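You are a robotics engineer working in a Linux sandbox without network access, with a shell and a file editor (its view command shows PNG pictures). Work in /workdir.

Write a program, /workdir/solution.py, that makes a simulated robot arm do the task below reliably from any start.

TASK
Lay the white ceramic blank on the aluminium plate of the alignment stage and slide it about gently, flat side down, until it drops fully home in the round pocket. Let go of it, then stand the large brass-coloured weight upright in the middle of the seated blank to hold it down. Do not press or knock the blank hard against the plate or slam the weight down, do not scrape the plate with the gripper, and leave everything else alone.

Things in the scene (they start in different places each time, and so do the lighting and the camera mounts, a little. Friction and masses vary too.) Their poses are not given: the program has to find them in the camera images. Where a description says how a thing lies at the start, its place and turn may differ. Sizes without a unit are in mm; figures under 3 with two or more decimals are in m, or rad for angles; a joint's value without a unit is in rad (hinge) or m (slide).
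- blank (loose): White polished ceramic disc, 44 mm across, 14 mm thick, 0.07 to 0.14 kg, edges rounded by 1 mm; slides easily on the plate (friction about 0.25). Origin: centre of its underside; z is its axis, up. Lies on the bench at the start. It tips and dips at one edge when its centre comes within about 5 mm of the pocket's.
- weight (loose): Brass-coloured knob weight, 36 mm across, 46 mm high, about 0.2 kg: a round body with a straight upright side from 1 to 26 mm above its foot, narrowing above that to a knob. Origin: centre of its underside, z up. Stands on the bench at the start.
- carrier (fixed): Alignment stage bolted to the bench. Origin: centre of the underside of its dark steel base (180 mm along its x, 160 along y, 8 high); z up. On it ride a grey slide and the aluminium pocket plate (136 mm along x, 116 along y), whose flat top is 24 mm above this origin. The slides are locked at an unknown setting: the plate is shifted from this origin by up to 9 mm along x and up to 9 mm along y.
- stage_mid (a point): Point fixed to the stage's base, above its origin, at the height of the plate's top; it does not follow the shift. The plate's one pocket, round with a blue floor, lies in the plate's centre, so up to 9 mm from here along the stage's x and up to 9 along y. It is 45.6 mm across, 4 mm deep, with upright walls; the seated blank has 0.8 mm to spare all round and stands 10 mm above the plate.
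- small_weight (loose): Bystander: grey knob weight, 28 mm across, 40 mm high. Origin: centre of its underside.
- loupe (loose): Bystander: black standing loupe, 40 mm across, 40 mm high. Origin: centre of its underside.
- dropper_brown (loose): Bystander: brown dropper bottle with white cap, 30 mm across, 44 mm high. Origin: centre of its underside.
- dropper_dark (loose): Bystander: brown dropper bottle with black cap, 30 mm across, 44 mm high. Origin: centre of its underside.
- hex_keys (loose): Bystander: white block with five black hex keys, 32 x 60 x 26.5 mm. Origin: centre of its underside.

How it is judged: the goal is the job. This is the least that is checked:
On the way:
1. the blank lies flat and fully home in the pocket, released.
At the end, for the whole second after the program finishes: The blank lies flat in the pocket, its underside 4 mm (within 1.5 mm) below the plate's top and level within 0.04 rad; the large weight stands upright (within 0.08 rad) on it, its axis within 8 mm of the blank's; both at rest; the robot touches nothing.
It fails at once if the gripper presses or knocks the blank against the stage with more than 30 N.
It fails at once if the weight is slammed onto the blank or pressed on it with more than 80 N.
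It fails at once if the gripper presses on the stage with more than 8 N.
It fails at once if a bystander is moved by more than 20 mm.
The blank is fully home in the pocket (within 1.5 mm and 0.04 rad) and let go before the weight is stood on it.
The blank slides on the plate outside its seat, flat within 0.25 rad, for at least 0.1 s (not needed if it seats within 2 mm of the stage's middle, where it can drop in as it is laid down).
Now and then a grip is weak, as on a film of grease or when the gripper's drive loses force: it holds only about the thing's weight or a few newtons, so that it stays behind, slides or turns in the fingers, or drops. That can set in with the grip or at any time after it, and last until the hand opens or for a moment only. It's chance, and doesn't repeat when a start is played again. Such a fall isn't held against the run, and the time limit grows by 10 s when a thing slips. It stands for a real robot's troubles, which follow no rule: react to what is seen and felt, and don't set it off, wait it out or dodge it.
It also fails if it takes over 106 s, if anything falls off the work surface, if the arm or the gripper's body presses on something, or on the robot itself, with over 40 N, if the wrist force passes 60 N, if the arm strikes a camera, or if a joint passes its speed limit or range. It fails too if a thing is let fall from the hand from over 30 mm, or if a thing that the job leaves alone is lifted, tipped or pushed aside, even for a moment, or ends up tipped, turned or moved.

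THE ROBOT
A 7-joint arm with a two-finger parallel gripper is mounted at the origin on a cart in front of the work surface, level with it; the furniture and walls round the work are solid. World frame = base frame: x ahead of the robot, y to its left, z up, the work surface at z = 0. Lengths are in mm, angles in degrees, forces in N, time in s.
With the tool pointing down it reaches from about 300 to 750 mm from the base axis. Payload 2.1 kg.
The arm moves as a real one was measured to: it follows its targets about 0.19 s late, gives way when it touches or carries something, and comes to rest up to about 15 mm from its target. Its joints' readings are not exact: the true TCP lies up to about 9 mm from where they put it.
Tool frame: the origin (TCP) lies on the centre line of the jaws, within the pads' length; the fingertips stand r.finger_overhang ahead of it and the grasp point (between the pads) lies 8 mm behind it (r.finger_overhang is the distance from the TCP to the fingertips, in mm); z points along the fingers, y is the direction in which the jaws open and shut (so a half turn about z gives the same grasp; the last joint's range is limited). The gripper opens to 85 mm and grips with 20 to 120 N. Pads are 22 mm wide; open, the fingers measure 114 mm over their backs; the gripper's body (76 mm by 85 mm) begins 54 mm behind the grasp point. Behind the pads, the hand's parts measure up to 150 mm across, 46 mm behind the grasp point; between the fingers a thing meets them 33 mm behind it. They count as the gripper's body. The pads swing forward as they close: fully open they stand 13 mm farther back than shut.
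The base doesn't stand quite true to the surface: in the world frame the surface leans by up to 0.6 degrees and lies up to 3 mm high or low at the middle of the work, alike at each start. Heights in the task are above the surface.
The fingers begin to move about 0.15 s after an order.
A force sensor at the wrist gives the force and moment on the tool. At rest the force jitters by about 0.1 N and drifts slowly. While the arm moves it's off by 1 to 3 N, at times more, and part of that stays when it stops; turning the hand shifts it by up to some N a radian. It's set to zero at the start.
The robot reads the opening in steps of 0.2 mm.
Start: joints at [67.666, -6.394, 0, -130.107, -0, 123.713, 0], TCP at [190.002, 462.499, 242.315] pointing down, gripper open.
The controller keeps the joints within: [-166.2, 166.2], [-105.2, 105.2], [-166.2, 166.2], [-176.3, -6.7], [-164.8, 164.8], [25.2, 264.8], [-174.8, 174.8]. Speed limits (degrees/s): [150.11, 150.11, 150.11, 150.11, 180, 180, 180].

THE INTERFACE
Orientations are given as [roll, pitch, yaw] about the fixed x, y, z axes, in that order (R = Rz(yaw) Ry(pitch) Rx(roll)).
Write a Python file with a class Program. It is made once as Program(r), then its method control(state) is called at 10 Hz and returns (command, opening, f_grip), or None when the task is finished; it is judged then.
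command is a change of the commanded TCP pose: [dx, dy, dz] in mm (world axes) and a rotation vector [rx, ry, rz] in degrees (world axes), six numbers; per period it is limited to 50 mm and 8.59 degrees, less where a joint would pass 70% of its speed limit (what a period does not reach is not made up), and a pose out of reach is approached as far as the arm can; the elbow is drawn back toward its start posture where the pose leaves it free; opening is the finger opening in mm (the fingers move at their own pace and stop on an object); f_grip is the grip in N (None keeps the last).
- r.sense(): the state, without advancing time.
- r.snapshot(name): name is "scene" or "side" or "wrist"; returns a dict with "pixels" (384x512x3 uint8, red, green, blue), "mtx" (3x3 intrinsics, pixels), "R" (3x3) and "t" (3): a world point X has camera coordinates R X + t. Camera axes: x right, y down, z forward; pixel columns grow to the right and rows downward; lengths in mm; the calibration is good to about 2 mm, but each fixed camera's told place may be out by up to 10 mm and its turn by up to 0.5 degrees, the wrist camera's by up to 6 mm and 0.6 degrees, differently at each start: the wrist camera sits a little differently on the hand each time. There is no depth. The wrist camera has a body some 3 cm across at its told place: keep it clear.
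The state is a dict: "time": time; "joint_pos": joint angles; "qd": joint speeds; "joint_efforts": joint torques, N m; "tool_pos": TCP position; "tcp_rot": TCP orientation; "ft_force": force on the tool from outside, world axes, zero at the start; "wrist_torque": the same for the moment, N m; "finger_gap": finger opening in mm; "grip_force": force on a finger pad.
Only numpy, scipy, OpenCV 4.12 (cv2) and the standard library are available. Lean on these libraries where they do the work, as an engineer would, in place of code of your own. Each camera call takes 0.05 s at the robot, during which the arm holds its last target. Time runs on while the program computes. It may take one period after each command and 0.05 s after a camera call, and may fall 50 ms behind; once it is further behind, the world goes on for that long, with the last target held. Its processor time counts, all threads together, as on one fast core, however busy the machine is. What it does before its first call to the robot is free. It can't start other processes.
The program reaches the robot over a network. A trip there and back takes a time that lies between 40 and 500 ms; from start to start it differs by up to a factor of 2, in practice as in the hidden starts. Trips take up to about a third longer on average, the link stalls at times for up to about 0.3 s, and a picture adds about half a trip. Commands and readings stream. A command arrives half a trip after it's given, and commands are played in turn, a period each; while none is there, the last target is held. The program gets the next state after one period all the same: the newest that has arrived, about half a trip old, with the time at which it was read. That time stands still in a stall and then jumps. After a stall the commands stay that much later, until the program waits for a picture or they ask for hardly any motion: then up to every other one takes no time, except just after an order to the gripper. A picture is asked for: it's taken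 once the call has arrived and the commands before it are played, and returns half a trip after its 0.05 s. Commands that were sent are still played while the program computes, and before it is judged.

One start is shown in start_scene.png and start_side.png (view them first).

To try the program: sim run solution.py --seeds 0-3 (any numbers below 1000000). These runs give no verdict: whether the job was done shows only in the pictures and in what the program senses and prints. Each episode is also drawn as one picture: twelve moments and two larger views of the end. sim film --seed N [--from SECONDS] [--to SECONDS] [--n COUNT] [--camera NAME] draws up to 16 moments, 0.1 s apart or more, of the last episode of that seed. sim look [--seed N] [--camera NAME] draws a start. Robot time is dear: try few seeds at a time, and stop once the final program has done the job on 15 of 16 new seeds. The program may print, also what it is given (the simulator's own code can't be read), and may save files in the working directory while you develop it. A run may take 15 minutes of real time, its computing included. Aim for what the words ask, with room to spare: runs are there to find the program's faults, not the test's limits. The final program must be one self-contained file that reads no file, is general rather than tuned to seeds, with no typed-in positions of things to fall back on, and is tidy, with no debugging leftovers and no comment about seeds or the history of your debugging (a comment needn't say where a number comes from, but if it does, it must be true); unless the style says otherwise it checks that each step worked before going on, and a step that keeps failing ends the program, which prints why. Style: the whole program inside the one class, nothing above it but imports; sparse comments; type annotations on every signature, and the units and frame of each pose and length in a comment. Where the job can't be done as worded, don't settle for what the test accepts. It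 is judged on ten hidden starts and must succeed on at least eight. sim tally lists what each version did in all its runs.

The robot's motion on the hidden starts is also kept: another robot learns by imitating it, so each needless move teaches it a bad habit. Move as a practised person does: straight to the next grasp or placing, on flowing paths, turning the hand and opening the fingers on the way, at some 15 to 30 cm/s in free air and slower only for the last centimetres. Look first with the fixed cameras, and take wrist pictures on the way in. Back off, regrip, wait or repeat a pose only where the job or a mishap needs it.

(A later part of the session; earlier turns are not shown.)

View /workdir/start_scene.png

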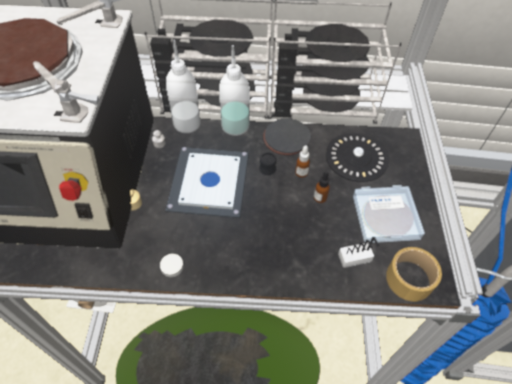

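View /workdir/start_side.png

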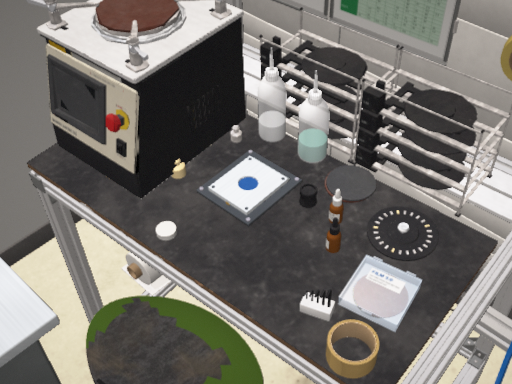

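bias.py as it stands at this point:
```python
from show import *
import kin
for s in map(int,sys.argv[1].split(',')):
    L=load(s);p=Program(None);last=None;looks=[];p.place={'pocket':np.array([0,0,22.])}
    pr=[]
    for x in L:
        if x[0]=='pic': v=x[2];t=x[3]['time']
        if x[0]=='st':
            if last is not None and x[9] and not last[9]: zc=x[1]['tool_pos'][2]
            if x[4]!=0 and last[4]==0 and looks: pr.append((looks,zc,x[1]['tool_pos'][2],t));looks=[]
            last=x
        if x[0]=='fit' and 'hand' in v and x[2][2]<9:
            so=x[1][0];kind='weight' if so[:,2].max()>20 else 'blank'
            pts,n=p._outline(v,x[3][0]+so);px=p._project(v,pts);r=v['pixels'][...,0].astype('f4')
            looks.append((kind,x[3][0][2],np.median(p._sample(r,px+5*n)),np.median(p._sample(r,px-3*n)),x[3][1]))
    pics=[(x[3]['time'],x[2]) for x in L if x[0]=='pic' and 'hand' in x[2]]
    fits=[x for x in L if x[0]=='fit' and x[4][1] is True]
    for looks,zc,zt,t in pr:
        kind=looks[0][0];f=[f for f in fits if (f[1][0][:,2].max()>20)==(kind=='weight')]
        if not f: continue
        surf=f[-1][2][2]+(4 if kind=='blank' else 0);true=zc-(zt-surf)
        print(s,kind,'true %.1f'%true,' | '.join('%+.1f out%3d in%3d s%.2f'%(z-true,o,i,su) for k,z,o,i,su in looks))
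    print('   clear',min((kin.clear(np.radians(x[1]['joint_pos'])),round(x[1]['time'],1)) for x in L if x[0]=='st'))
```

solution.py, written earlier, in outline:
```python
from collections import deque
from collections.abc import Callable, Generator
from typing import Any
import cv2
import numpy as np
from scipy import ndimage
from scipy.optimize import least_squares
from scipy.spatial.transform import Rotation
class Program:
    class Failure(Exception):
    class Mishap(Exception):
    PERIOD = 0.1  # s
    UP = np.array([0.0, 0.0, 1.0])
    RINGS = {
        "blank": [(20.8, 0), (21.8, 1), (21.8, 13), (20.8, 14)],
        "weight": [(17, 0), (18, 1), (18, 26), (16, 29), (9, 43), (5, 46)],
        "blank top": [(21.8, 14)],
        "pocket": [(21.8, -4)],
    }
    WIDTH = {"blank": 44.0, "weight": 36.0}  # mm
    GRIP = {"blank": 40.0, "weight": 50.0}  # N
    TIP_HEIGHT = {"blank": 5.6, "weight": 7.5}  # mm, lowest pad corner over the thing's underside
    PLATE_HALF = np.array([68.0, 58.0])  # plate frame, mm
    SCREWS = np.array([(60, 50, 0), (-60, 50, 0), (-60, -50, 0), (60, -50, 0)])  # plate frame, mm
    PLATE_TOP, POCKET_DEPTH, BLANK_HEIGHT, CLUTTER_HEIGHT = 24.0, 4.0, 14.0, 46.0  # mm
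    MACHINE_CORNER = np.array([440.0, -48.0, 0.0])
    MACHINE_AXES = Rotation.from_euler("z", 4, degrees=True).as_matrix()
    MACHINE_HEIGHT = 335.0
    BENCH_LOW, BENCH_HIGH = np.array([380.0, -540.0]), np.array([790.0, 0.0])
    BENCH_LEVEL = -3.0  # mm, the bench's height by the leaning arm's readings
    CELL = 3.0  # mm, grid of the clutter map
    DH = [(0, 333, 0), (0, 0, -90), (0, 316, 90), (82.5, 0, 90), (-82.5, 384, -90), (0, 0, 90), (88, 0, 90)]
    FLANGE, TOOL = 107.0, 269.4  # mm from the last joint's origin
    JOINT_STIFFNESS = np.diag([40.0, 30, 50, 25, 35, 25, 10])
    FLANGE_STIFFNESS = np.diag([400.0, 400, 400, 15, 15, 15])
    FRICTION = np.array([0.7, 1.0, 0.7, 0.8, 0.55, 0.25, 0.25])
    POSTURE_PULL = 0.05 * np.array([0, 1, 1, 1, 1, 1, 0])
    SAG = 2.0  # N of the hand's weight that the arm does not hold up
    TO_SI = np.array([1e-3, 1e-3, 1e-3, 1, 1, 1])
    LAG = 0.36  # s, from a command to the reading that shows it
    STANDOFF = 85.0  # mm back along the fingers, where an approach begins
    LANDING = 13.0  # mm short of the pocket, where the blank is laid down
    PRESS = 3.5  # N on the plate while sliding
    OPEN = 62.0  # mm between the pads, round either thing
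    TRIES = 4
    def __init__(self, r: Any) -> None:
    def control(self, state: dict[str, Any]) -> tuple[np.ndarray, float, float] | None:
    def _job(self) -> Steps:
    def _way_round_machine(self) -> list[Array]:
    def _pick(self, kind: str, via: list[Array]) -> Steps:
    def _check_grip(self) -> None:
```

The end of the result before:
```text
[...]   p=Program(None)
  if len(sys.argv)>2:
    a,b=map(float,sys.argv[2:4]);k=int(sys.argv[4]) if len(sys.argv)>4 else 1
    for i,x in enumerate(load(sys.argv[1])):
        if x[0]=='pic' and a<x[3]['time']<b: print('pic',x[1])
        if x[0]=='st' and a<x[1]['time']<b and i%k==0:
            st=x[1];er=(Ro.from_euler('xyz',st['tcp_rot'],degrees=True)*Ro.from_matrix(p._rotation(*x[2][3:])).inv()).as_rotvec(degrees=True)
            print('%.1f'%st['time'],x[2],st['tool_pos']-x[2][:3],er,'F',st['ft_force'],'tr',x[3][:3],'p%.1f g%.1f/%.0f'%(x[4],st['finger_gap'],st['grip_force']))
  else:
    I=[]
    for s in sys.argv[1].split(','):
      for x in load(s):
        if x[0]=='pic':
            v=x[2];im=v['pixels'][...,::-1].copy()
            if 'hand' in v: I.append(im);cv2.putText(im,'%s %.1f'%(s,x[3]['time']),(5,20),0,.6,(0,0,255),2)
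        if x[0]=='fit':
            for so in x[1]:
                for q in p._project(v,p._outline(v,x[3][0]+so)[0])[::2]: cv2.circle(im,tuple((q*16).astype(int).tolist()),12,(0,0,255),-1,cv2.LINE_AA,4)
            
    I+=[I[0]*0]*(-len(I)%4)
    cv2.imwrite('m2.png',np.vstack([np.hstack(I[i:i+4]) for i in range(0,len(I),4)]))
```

```bash
cd /workdir && python3 show.py 217,267; python3 bias.py 217,267,205; sim tally | tail -2; awk 'length>120' solution.py; md5sum solution.py
```

View /workdir/m2.png

```text
217 blank true 1.3 -5.4 out 77 in233 s0.64 | +0.3 out 77 in236 s0.72 | -2.7 out 83 in247 s0.76 | -1.9 out 83 in250 s1.00 | -6.8 out 70 in220 s0.71 | -0.9 out 67 in218 s0.86
217 weight true -5.7 +3.2 out 83 in121 s0.43 | +1.9 out100 in100 s0.40 | +1.4 out103 in147 s0.33
   clear ((20, 7, (0, 0, 160, 45)), 20.9)
267 blank true -2.8 -0.1 out 91 in145 s0.47 | -1.4 out 91 in179 s0.46 | +0.6 out100 in128 s0.49 | -2.0 out100 in190 s0.43 | -2.8 out 52 in 49 s0.30 | -10.3 out 52 in 51 s0.29
267 weight true -2.6 -0.6 out156 in255 s0.98 | +1.6 out154 in255 s1.00 | +2.9 out147 in255 s0.74
   clear ((18, 7, (0, 0, 160, 45)), 7.1)
205 blank true -4.9 +1.2 out 75 in172 s0.54 | -1.7 out 77 in173 s0.50 | -0.5 out174 in255 s0.53 | -1.7 out174 in255 s0.36 | -15.0 out146 in255 s0.38 | -2.3 out145 in174 s0.23
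205 weight true -4.2 +0.4 out164 in255 s1.00 | +1.3 out128 in255 s0.99 | +2.1 out126 in255 s0.73
   clear ((22, 7, (0, 0, 160, 45)), 7.5)
version 12, dev.py: 3 runs, on seeds 205,217,267; peak wrist force 5 N, highest fall 0 mm, largest shift of a thing to be left alone 0 mm
The program as it stands hasn't run.
ecb3481861d95707d6cdbe9d9766ff84  solution.py
```

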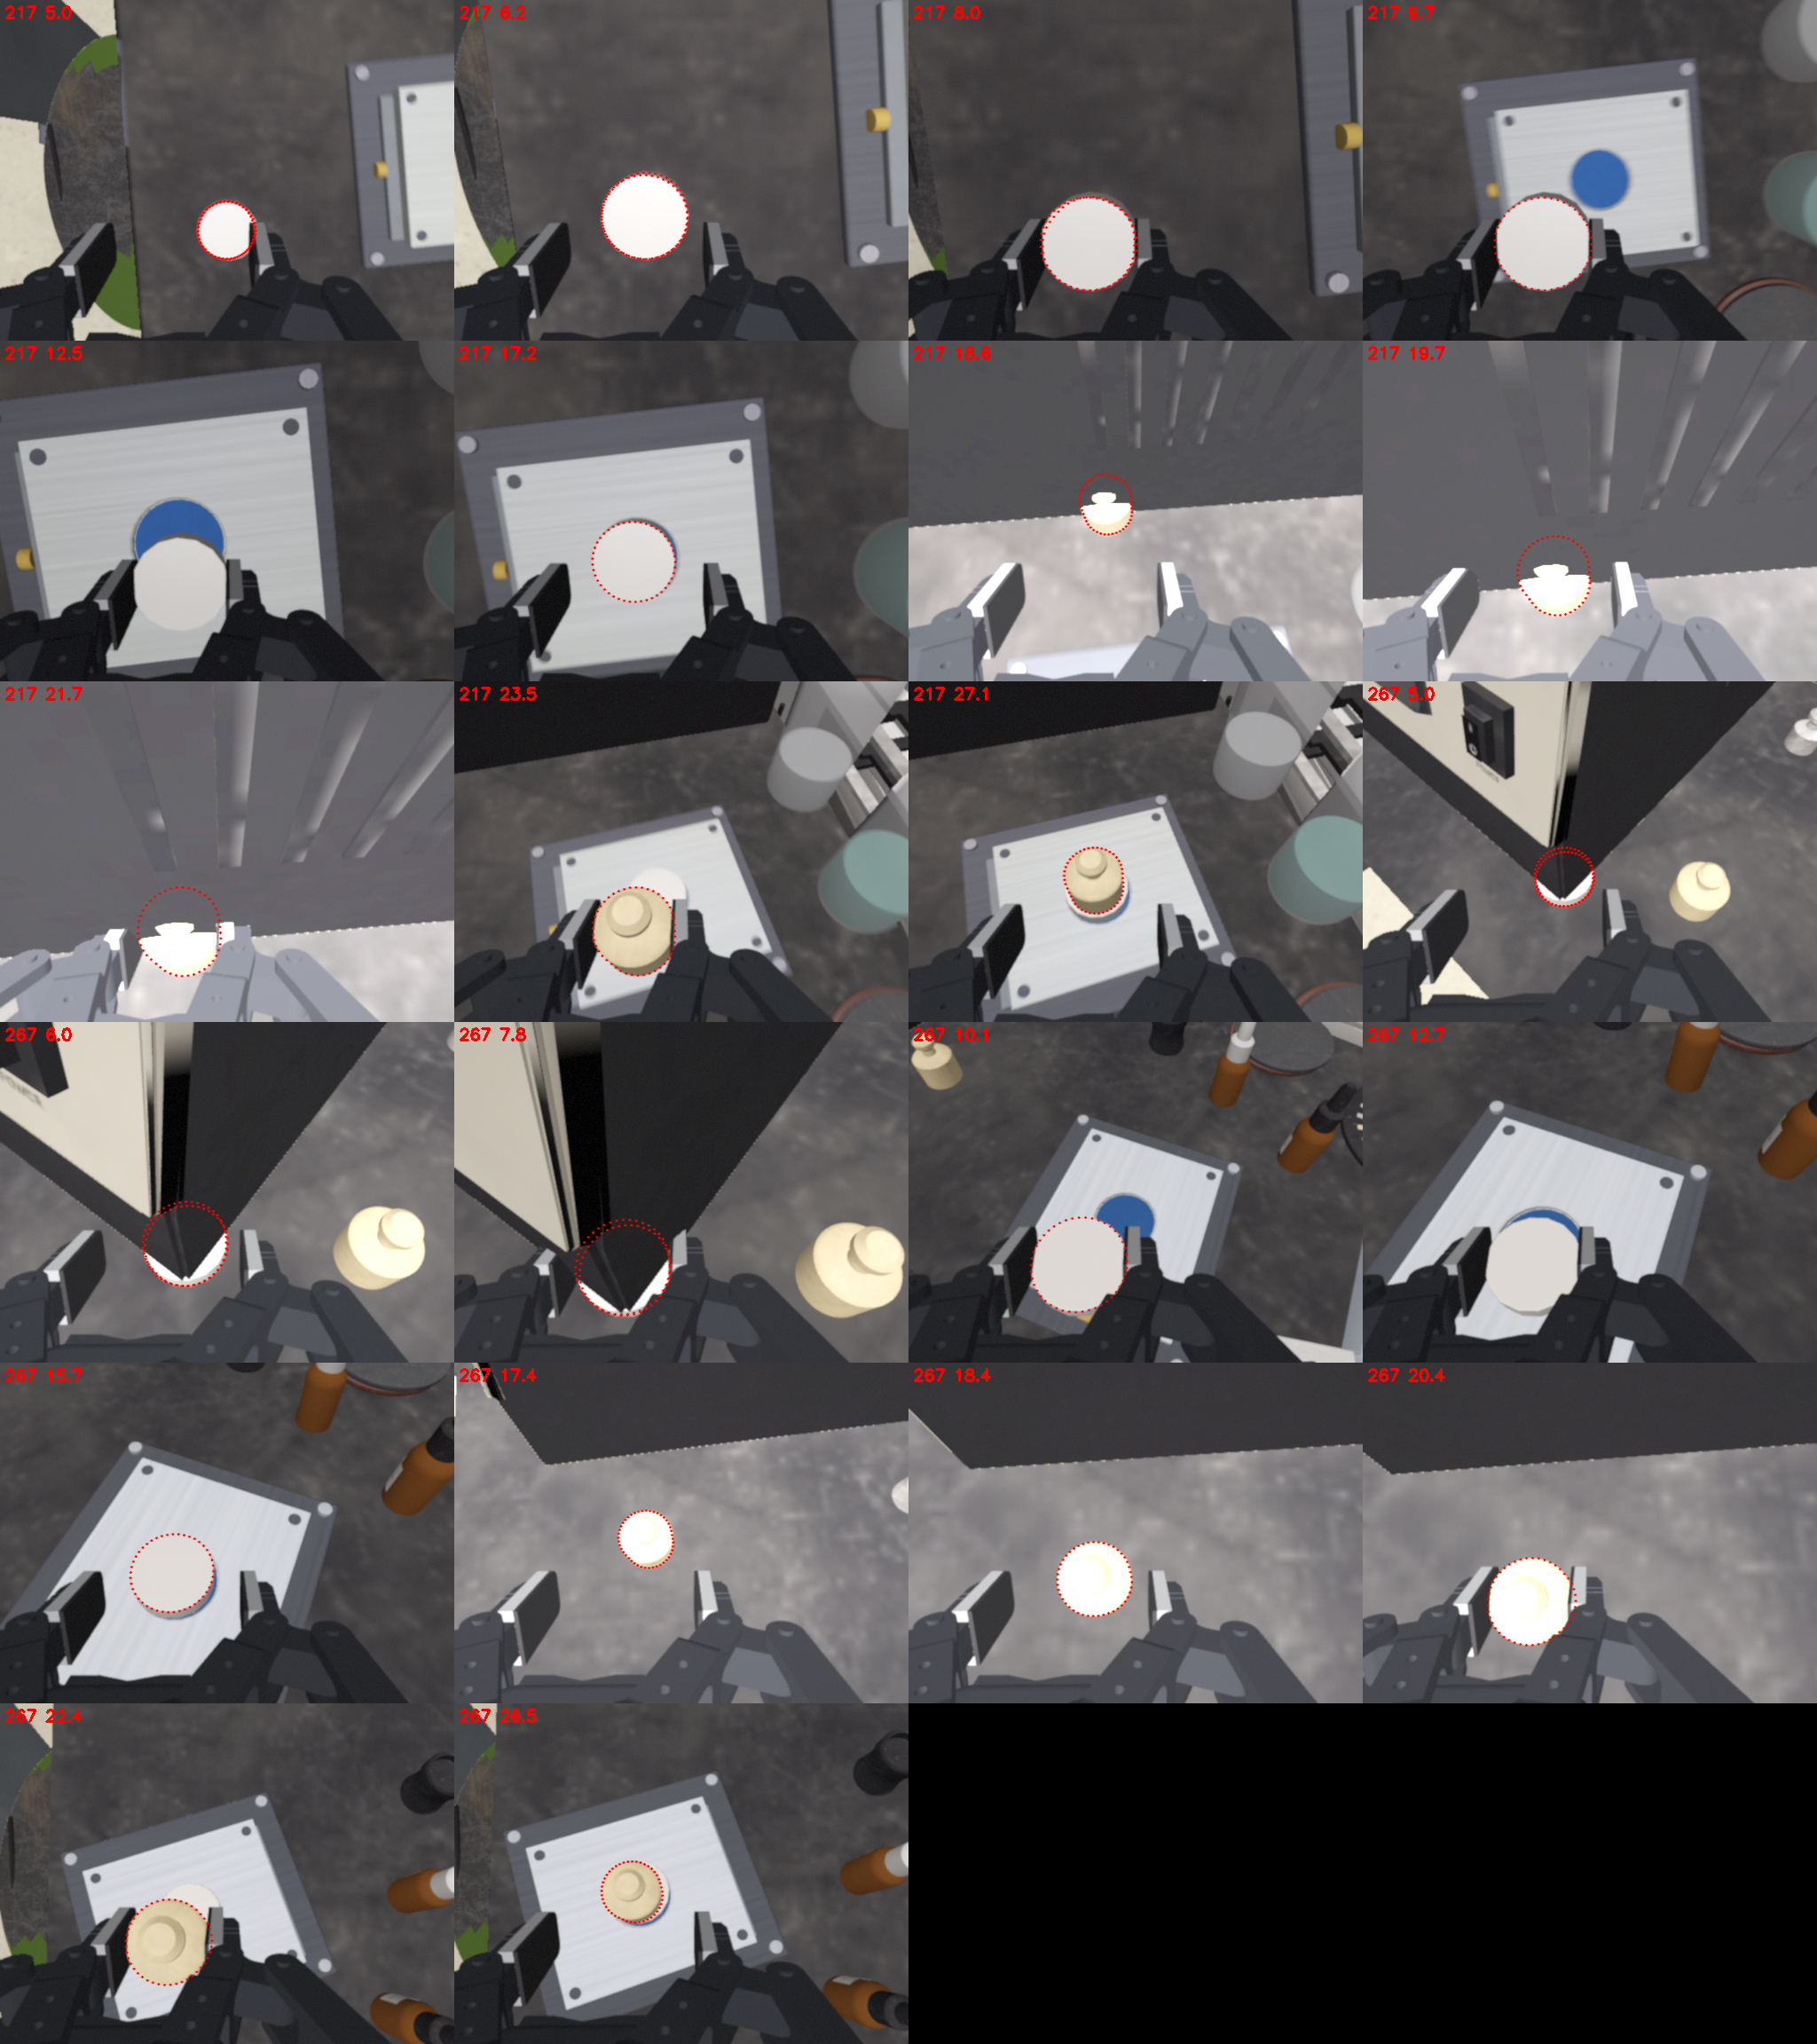

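```bash
cd /workdir && sim run solution.py --seeds 300-307
```

```text
seed 300: ran (31.95 s, 0.16 s of it while the program computed)
  peaks (forces smoothed over 0.04 s; joint_speed as a share of its limit): {'wrist_N': 4.82, 'joint_speed': 0.27}
  printed:
    8.1 s: the blank slipped from the fingers
    The blank is in place, 1.1 mm from the pocket's axis.
    The weight is in place, 2.6 mm from the pocket's axis.
    Done: the blank is home and the weight stands on it.
seed 301: ran (32.88 s, 0.09 s of it while the program computed)
  peaks (forces smoothed over 0.04 s; joint_speed as a share of its limit): {'wrist_N': 5.05, 'joint_speed': 0.39}
  printed:
    The blank is in place, 1.8 mm from the pocket's axis.
    20.5 s: the weight slipped from the fingers
    The weight is in place, 1.1 mm from the pocket's axis.
    Done: the blank is home and the weight stands on it.
seed 302: ran (26.27 s, 0.23 s of it while the program computed)
  peaks (forces smoothed over 0.04 s; joint_speed as a share of its limit): {'wrist_N': 5.46, 'joint_speed': 0.47}
  printed:
    The blank is in place, 1.1 mm from the pocket's axis.
    The weight is in place, 1.7 mm from the pocket's axis.
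    Done: the blank is home and the weight stands on it.
seed 303: ran (31.09 s, 0.18 s of it while the program computed)
  peaks (forces smoothed over 0.04 s; joint_speed as a share of its limit): {'wrist_N': 6.66, 'joint_speed': 0.42}
  printed:
    The blank is in place, 1.2 mm from the pocket's axis.
    The weight is in place, 1.7 mm from the pocket's axis.
    Done: the blank is home and the weight stands on it.
seed 304: ran (28.77 s, 0.27 s of it while the program computed)
  peaks (forces smoothed over 0.04 s; joint_speed as a share of its limit): {'wrist_N': 5.55, 'joint_speed': 0.39}
  printed:
    The blank is in place, 1.3 mm from the pocket's axis.
    The weight is in place, 2.2 mm from the pocket's axis.
    Done: the blank is home and the weight stands on it.
seed 305: ran (27.88 s, 0.07 s of it while the program computed)
  peaks (forces smoothed over 0.04 s; joint_speed as a share of its limit): {'wrist_N': 5.45, 'joint_speed': 0.46}
  printed:
    The blank is in place, 1.2 mm from the pocket's axis.
    The weight is in place, 1.4 mm from the pocket's axis.
    Done: the blank is home and the weight stands on it.
seed 306: ran (26.88 s, 0.22 s of it while the program computed)
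  peaks (forces smoothed over 0.04 s; joint_speed as a share of its limit): {'wrist_N': 5.66, 'joint_speed': 0.32}
  printed:
    The blank is in place, 1.2 mm from the pocket's axis.
    The weight is in place, 3.2 mm from the pocket's axis.
    Done: the blank is home and the weight stands on it.
seed 307: ran (28.68 s, 0.07 s of it while the program computed)
  peaks (forces smoothed over 0.04 s; joint_speed as a share of its limit): {'wrist_N': 5.1, 'joint_speed': 0.34}
  printed:
    The blank is in place, 1.2 mm from the pocket's axis.
    The weight is in place, 0.7 mm from the pocket's axis.
    Done: the blank is home and the weight stands on it.
seed 300 drawn, picture: /workdir/pics/film_80_300.png
seed 301 drawn, picture: /workdir/pics/film_80_301.png
seed 302 drawn, picture: /workdir/pics/film_80_302.png
seed 303 drawn, picture: /workdir/pics/film_80_303.png
seed 304 drawn, picture: /workdir/pics/film_80_304.png
seed 305 drawn, picture: /workdir/pics/film_80_305.png
seed 306 drawn, picture: /workdir/pics/film_80_306.png
seed 307 drawn, picture: /workdir/pics/film_80_307.png
8 run
```

View /workdir/pics/film_80_301.png

View /workdir/pics/film_80_300.png

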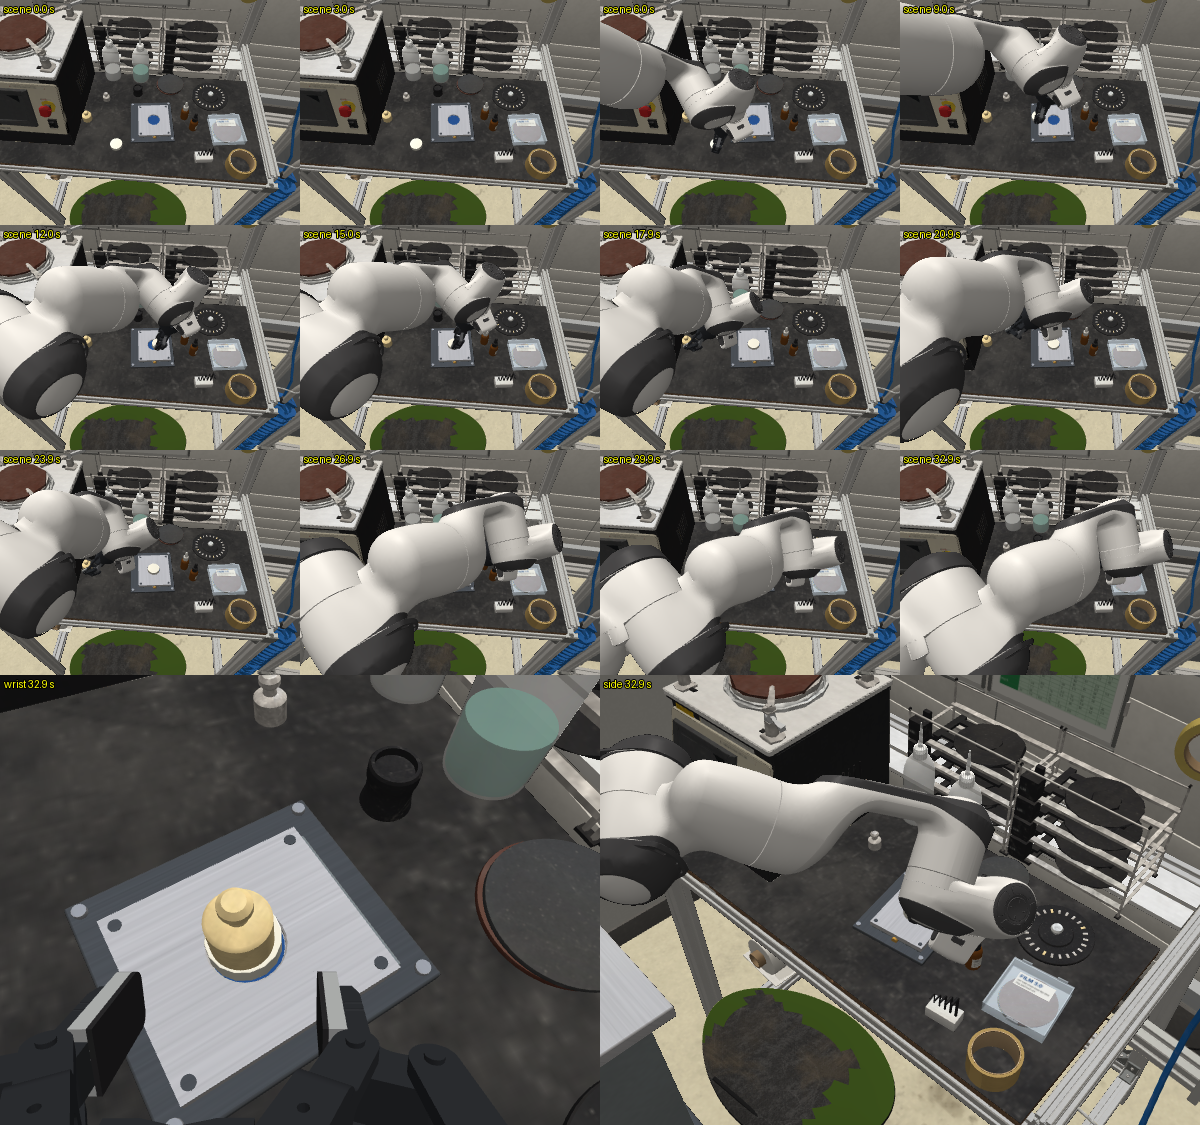

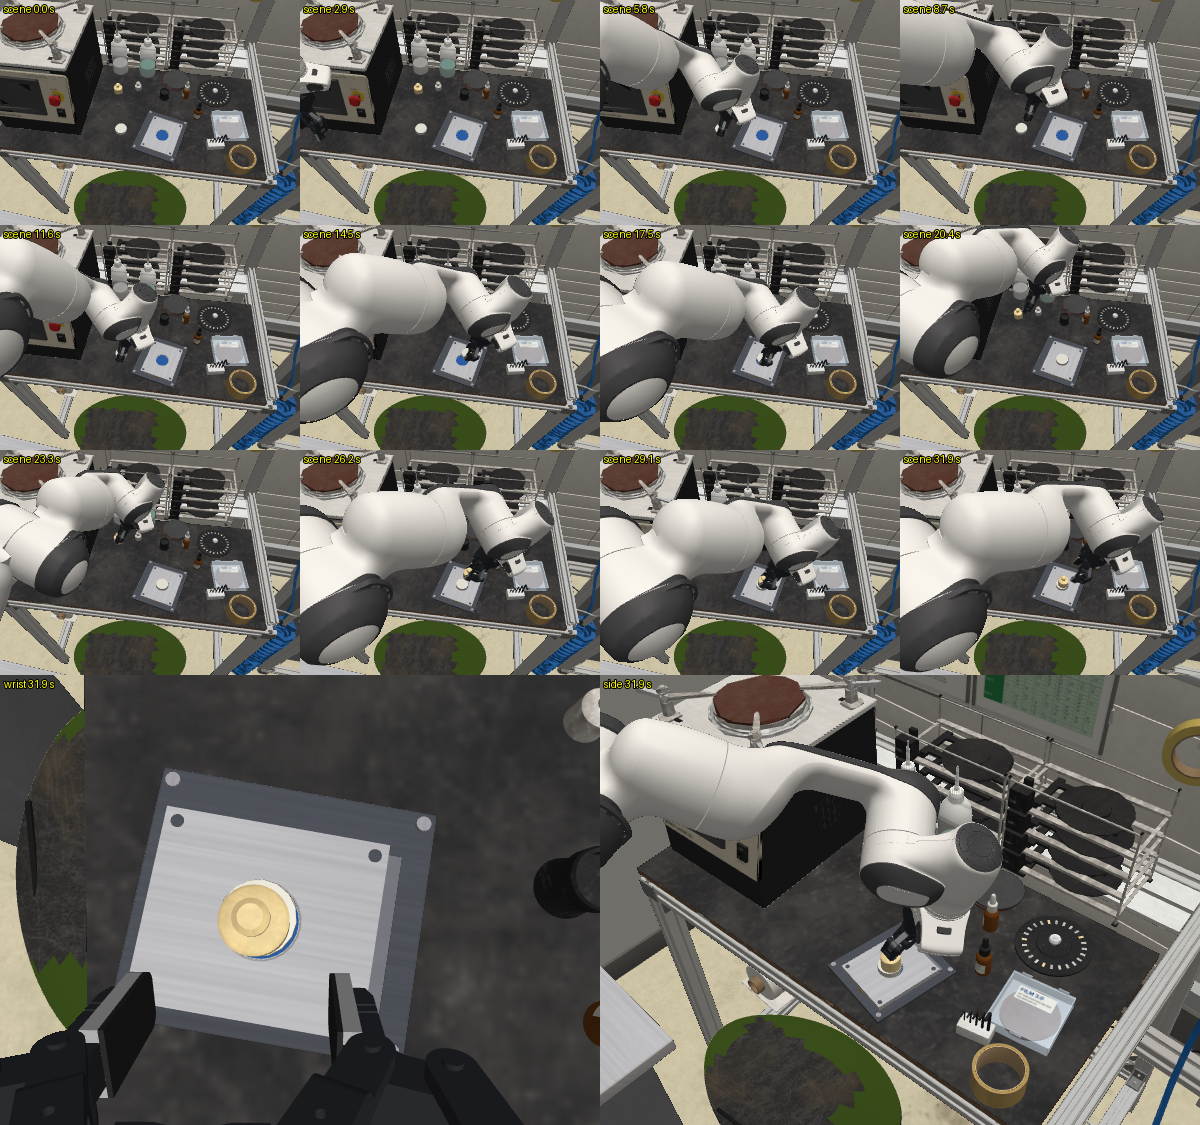

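```bash
cd /workdir && sim run solution.py --seeds 308-315; sim tally | tail -3
```

```text
seed 308: ran (30.83 s, 0.23 s of it while the program computed)
  peaks (forces smoothed over 0.04 s; joint_speed as a share of its limit): {'wrist_N': 4.05, 'joint_speed': 0.31}
  printed:
    The blank is in place, 0.7 mm from the pocket's axis.
    19.4 s: the weight slipped from the fingers
    The weight is in place, 1.2 mm from the pocket's axis.
    Done: the blank is home and the weight stands on it.
seed 309: ran (26.91 s, 0.36 s of it while the program computed)
  peaks (forces smoothed over 0.04 s; joint_speed as a share of its limit): {'wrist_N': 6.34, 'joint_speed': 0.53}
  printed:
    The blank is in place, 1.0 mm from the pocket's axis.
    The weight is in place, 3.7 mm from the pocket's axis.
    Done: the blank is home and the weight stands on it.
seed 310: ran (28.44 s, 0.15 s of it while the program computed)
  peaks (forces smoothed over 0.04 s; joint_speed as a share of its limit): {'wrist_N': 6.5, 'joint_speed': 0.47}
  printed:
    The blank is in place, 1.7 mm from the pocket's axis.
    The weight is in place, 4.1 mm from the pocket's axis.
    Done: the blank is home and the weight stands on it.
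seed 311: ran (26.11 s, 0.18 s of it while the program computed)
  peaks (forces smoothed over 0.04 s; joint_speed as a share of its limit): {'wrist_N': 5.52, 'joint_speed': 0.37}
  printed:
    The blank is in place, 1.1 mm from the pocket's axis.
    The weight is in place, 1.6 mm from the pocket's axis.
    Done: the blank is home and the weight stands on it.
seed 312: ran (26.07 s, 0.06 s of it while the program computed)
  peaks (forces smoothed over 0.04 s; joint_speed as a share of its limit): {'wrist_N': 4.74, 'joint_speed': 0.35}
  printed:
    The blank is in place, 1.1 mm from the pocket's axis.
    The weight is in place, 1.0 mm from the pocket's axis.
    Done: the blank is home and the weight stands on it.
seed 313: ran (28.21 s, 0.11 s of it while the program computed)
  peaks (forces smoothed over 0.04 s; joint_speed as a share of its limit): {'wrist_N': 5.31, 'joint_speed': 0.38}
  printed:
    The blank is in place, 1.2 mm from the pocket's axis.
    The weight is in place, 1.4 mm from the pocket's axis.
    Done: the blank is home and the weight stands on it.
seed 314: ran (65.29 s, 0.56 s of it while the program computed)
  peaks (forces smoothed over 0.04 s; joint_speed as a share of its limit): {'wrist_N': 4.85, 'joint_speed': 0.57}
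  printed:
    The blank is in place, 0.7 mm from the pocket's axis.
    28.1 s: the weight is not where it belongs
    40.2 s: the weight is not where it belongs
    52.2 s: the weight is not where it belongs
    63.9 s: the weight is not where it belongs
    Stopped: the weight is not in place after 4 tries
seed 315: ran (28.86 s, 0.12 s of it while the program computed)
  peaks (forces smoothed over 0.04 s; joint_speed as a share of its limit): {'wrist_N': 5.66, 'joint_speed': 0.29}
  printed:
    The blank is in place, 1.0 mm from the pocket's axis.
    The weight is in place, 4.0 mm from the pocket's axis.
    Done: the blank is home and the weight stands on it.
seed 308 drawn, picture: /workdir/pics/film_88_308.png
seed 309 drawn, picture: /workdir/pics/film_88_309.png
seed 310 drawn, picture: /workdir/pics/film_88_310.png
seed 311 drawn, picture: /workdir/pics/film_88_311.png
seed 312 drawn, picture: /workdir/pics/film_88_312.png
seed 313 drawn, picture: /workdir/pics/film_88_313.png
seed 314 drawn, picture: /workdir/pics/film_88_314.png
seed 315 drawn, picture: /workdir/pics/film_88_315.png
8 run
version 11, solution.py: 8 runs, on seeds 100-107; peak wrist force 7 N, highest fall 0 mm, largest shift of a thing to be left alone 0 mm
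version 12, dev.py: 3 runs, on seeds 205,217,267; peak wrist force 5 N, highest fall 0 mm, largest shift of a thing to be left alone 0 mm
version 13, solution.py as it stands: 16 runs, on seeds 300-315; peak wrist force 7 N, highest fall 0 mm, largest shift of a thing to be left alone 0 mm
```

View /workdir/pics/film_88_314.png

```bash
cd /workdir && sim film --seed 314 --from 21 --to 29 --n 12 --camera wrist
```

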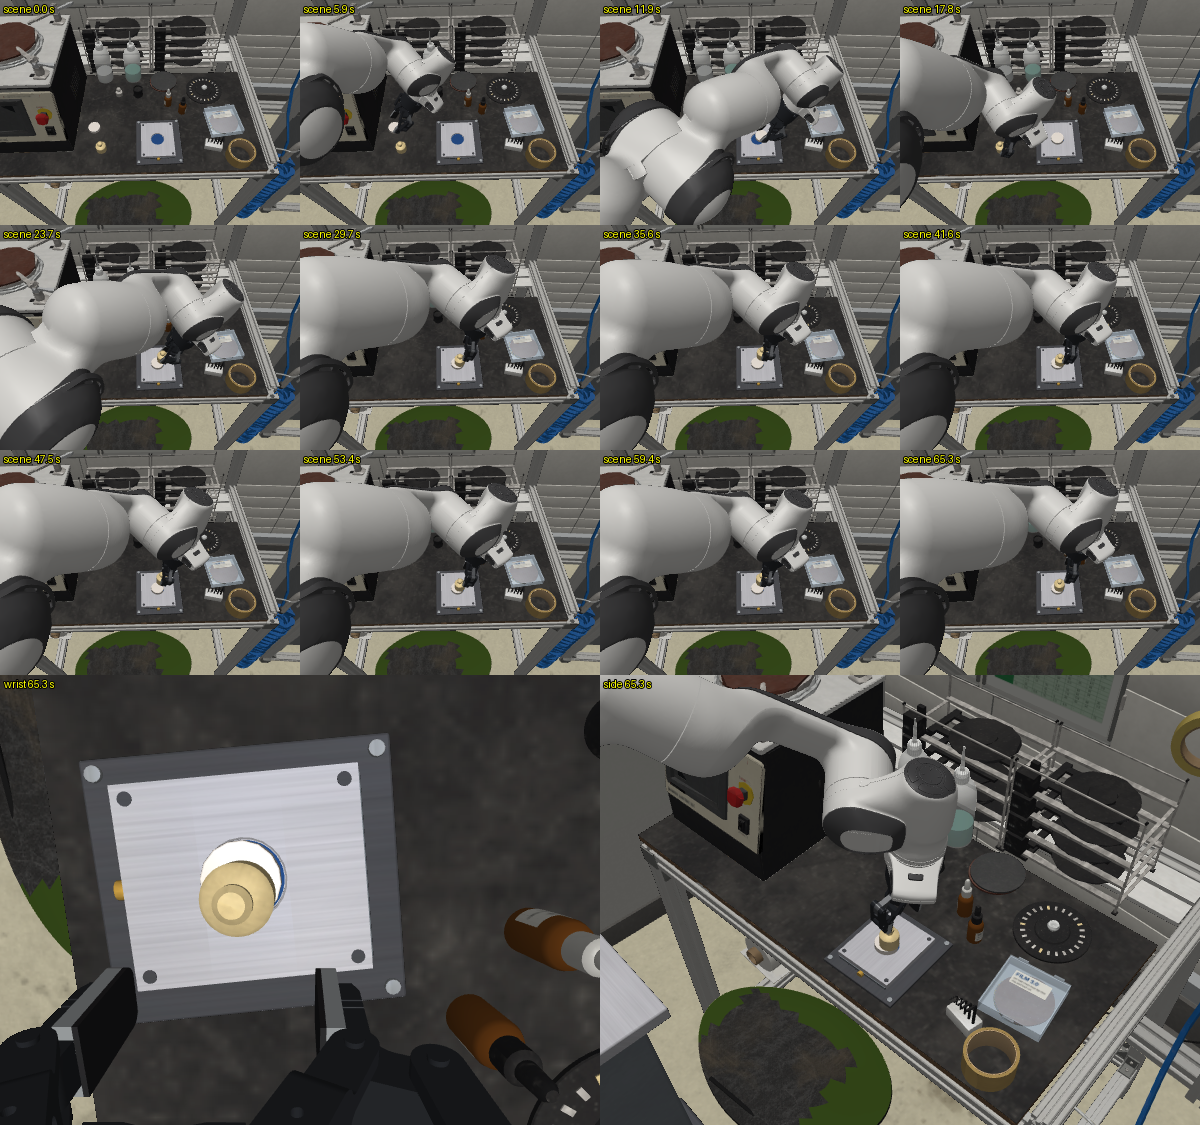

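```text
picture: /workdir/pics/part_1_314.png
```

View /workdir/pics/part_1_314.png

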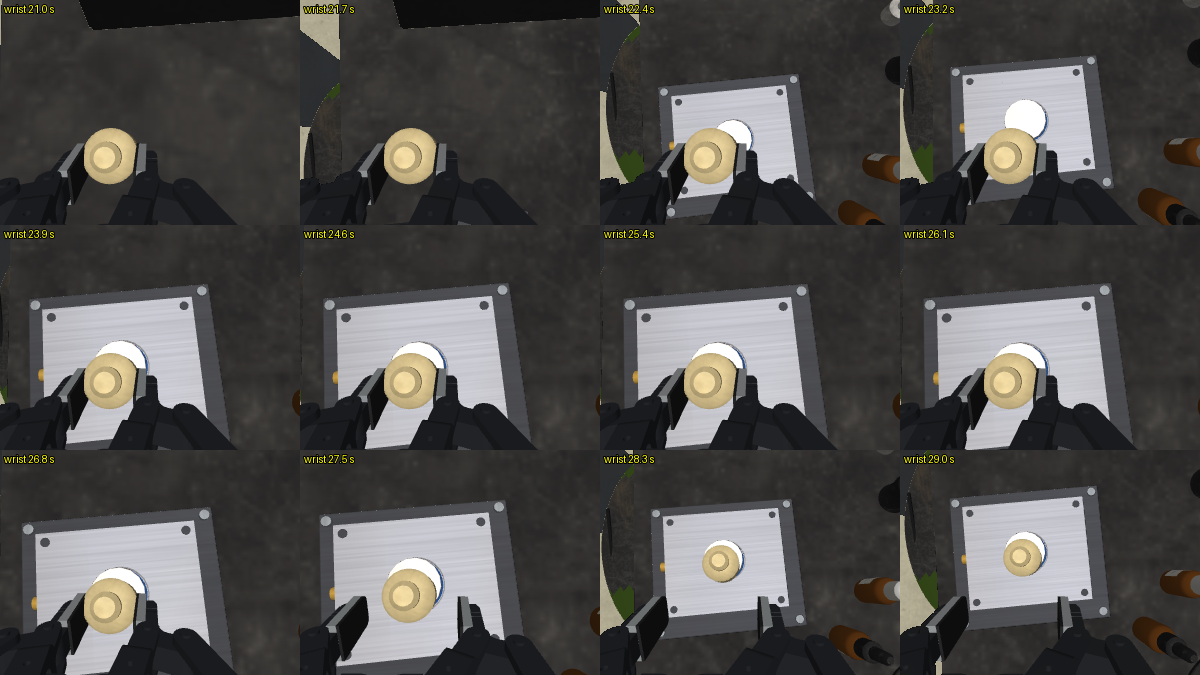

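```bash
cd /workdir && cat > fin.py <<'E'
import cv2,glob,pickle,numpy as np
from solution import Program
I=[]
for s in range(300,316):
    im=cv2.imread(glob.glob(f'pics/film_*_{s}.png')[0])[675:1125,:600]
    c=im[60:390,60:460].copy();cv2.putText(c,str(s),(5,25),0,.8,(0,255,255),2);I.append(c)
cv2.imwrite('m.png',np.vstack([np.hstack(I[i:i+4]) for i in range(0,16,4)]))
im=cv2.imread('pics/film_88_314.png')[675:1125,:600]
K=pickle.load(open('d/s0.pk','rb'))['wrist']['mtx'].copy();K[:2]*=600/512
px=np.array([(344.5,778.5),(124,799),(150,976.5),(358,956.5)])-[0,675]
p=Program(None)
ok,rv,t=cv2.solvePnP(p.SCREWS.astype(float),px,K,None);R=cv2.Rodrigues(rv)[0]
v={'mtx':K,'R':R,'eye':-R.T@t[:,0],'pixels':im[...,::-1]}
print('reproj',np.abs(p._project(v,p.SCREWS)-px).max())
p.place={'pocket':np.zeros(3)}
print(p._locate(v,'weight',np.array([0,0,10.]),15,level=True))
E
python3 fin.py; md5sum solution.py
```

View /workdir/m.png

```text
reproj 0.10950312580433774
(array([-0.93999956, -5.78419759, 10.        ]), np.float64(0.9333333333333333))
ecb3481861d95707d6cdbe9d9766ff84  solution.py
```

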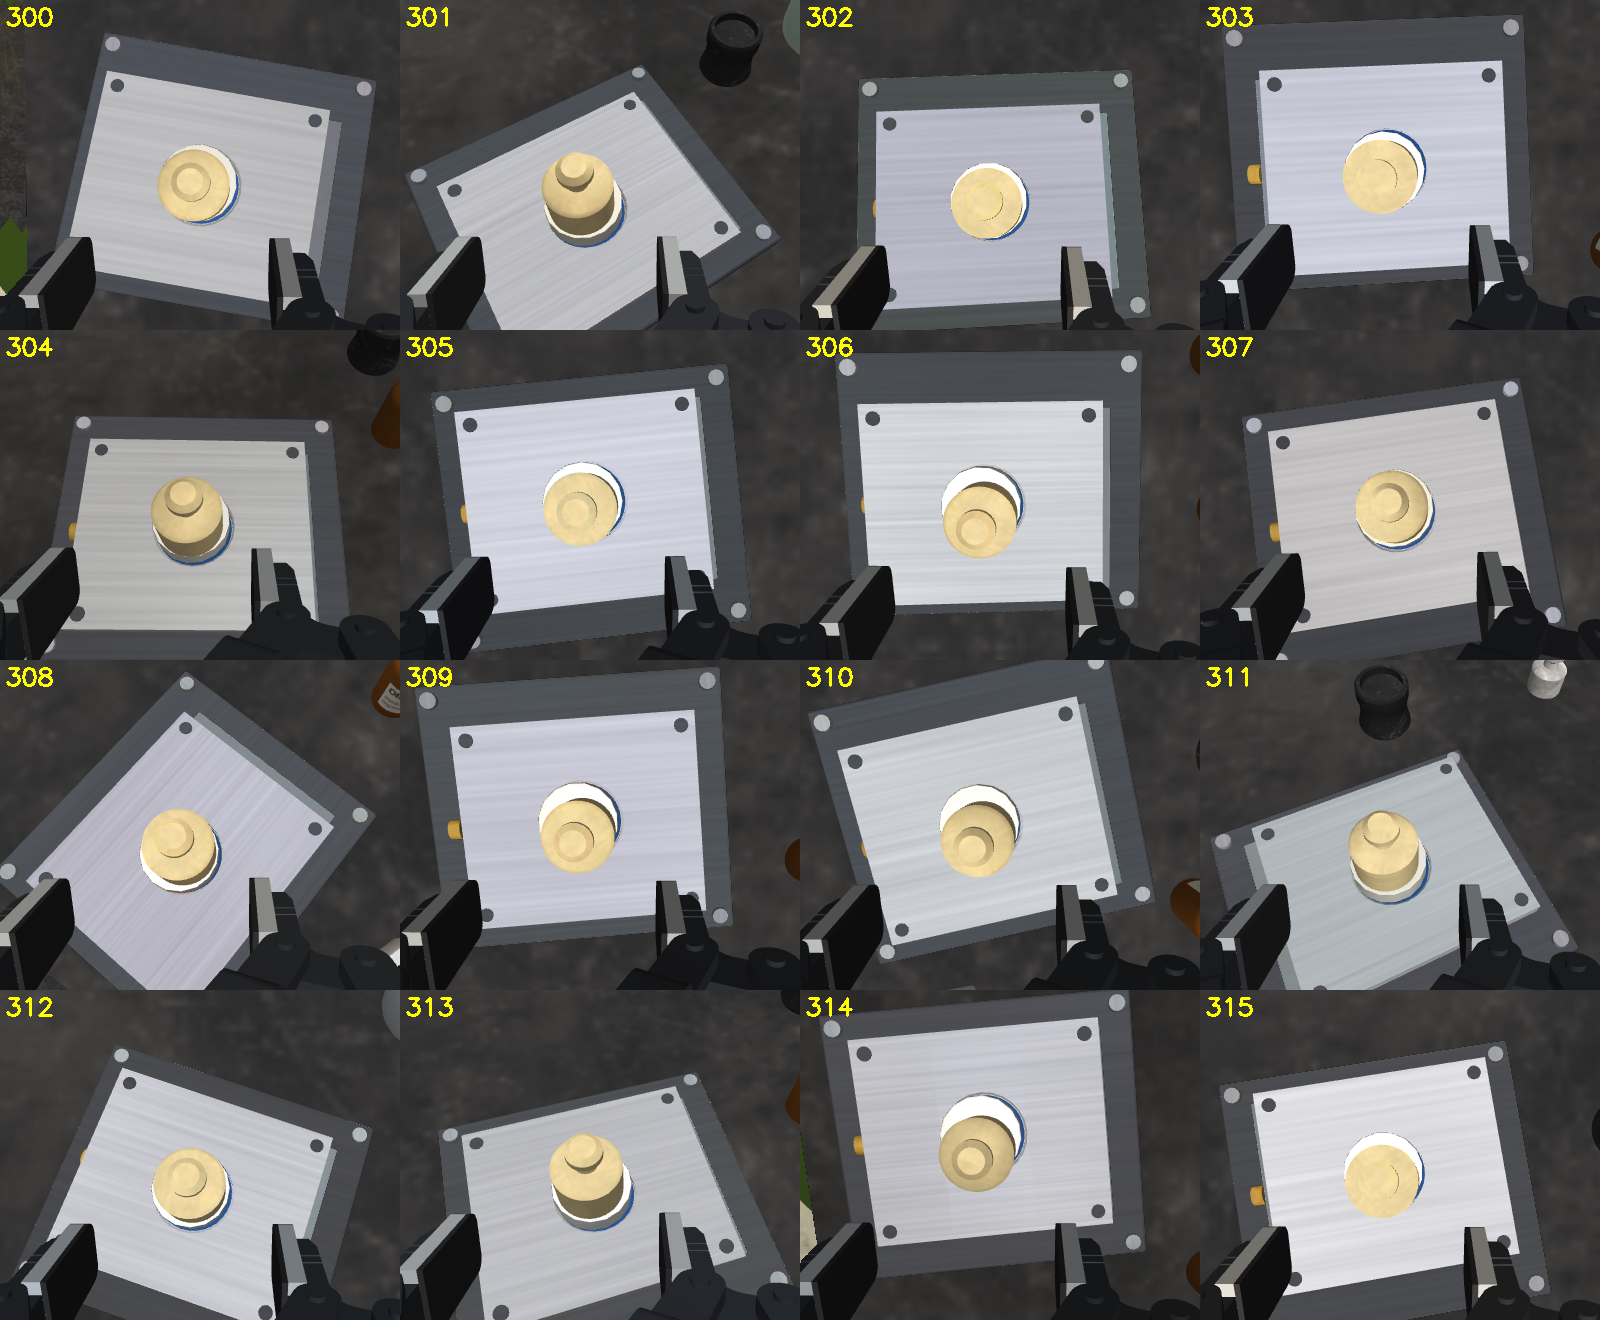

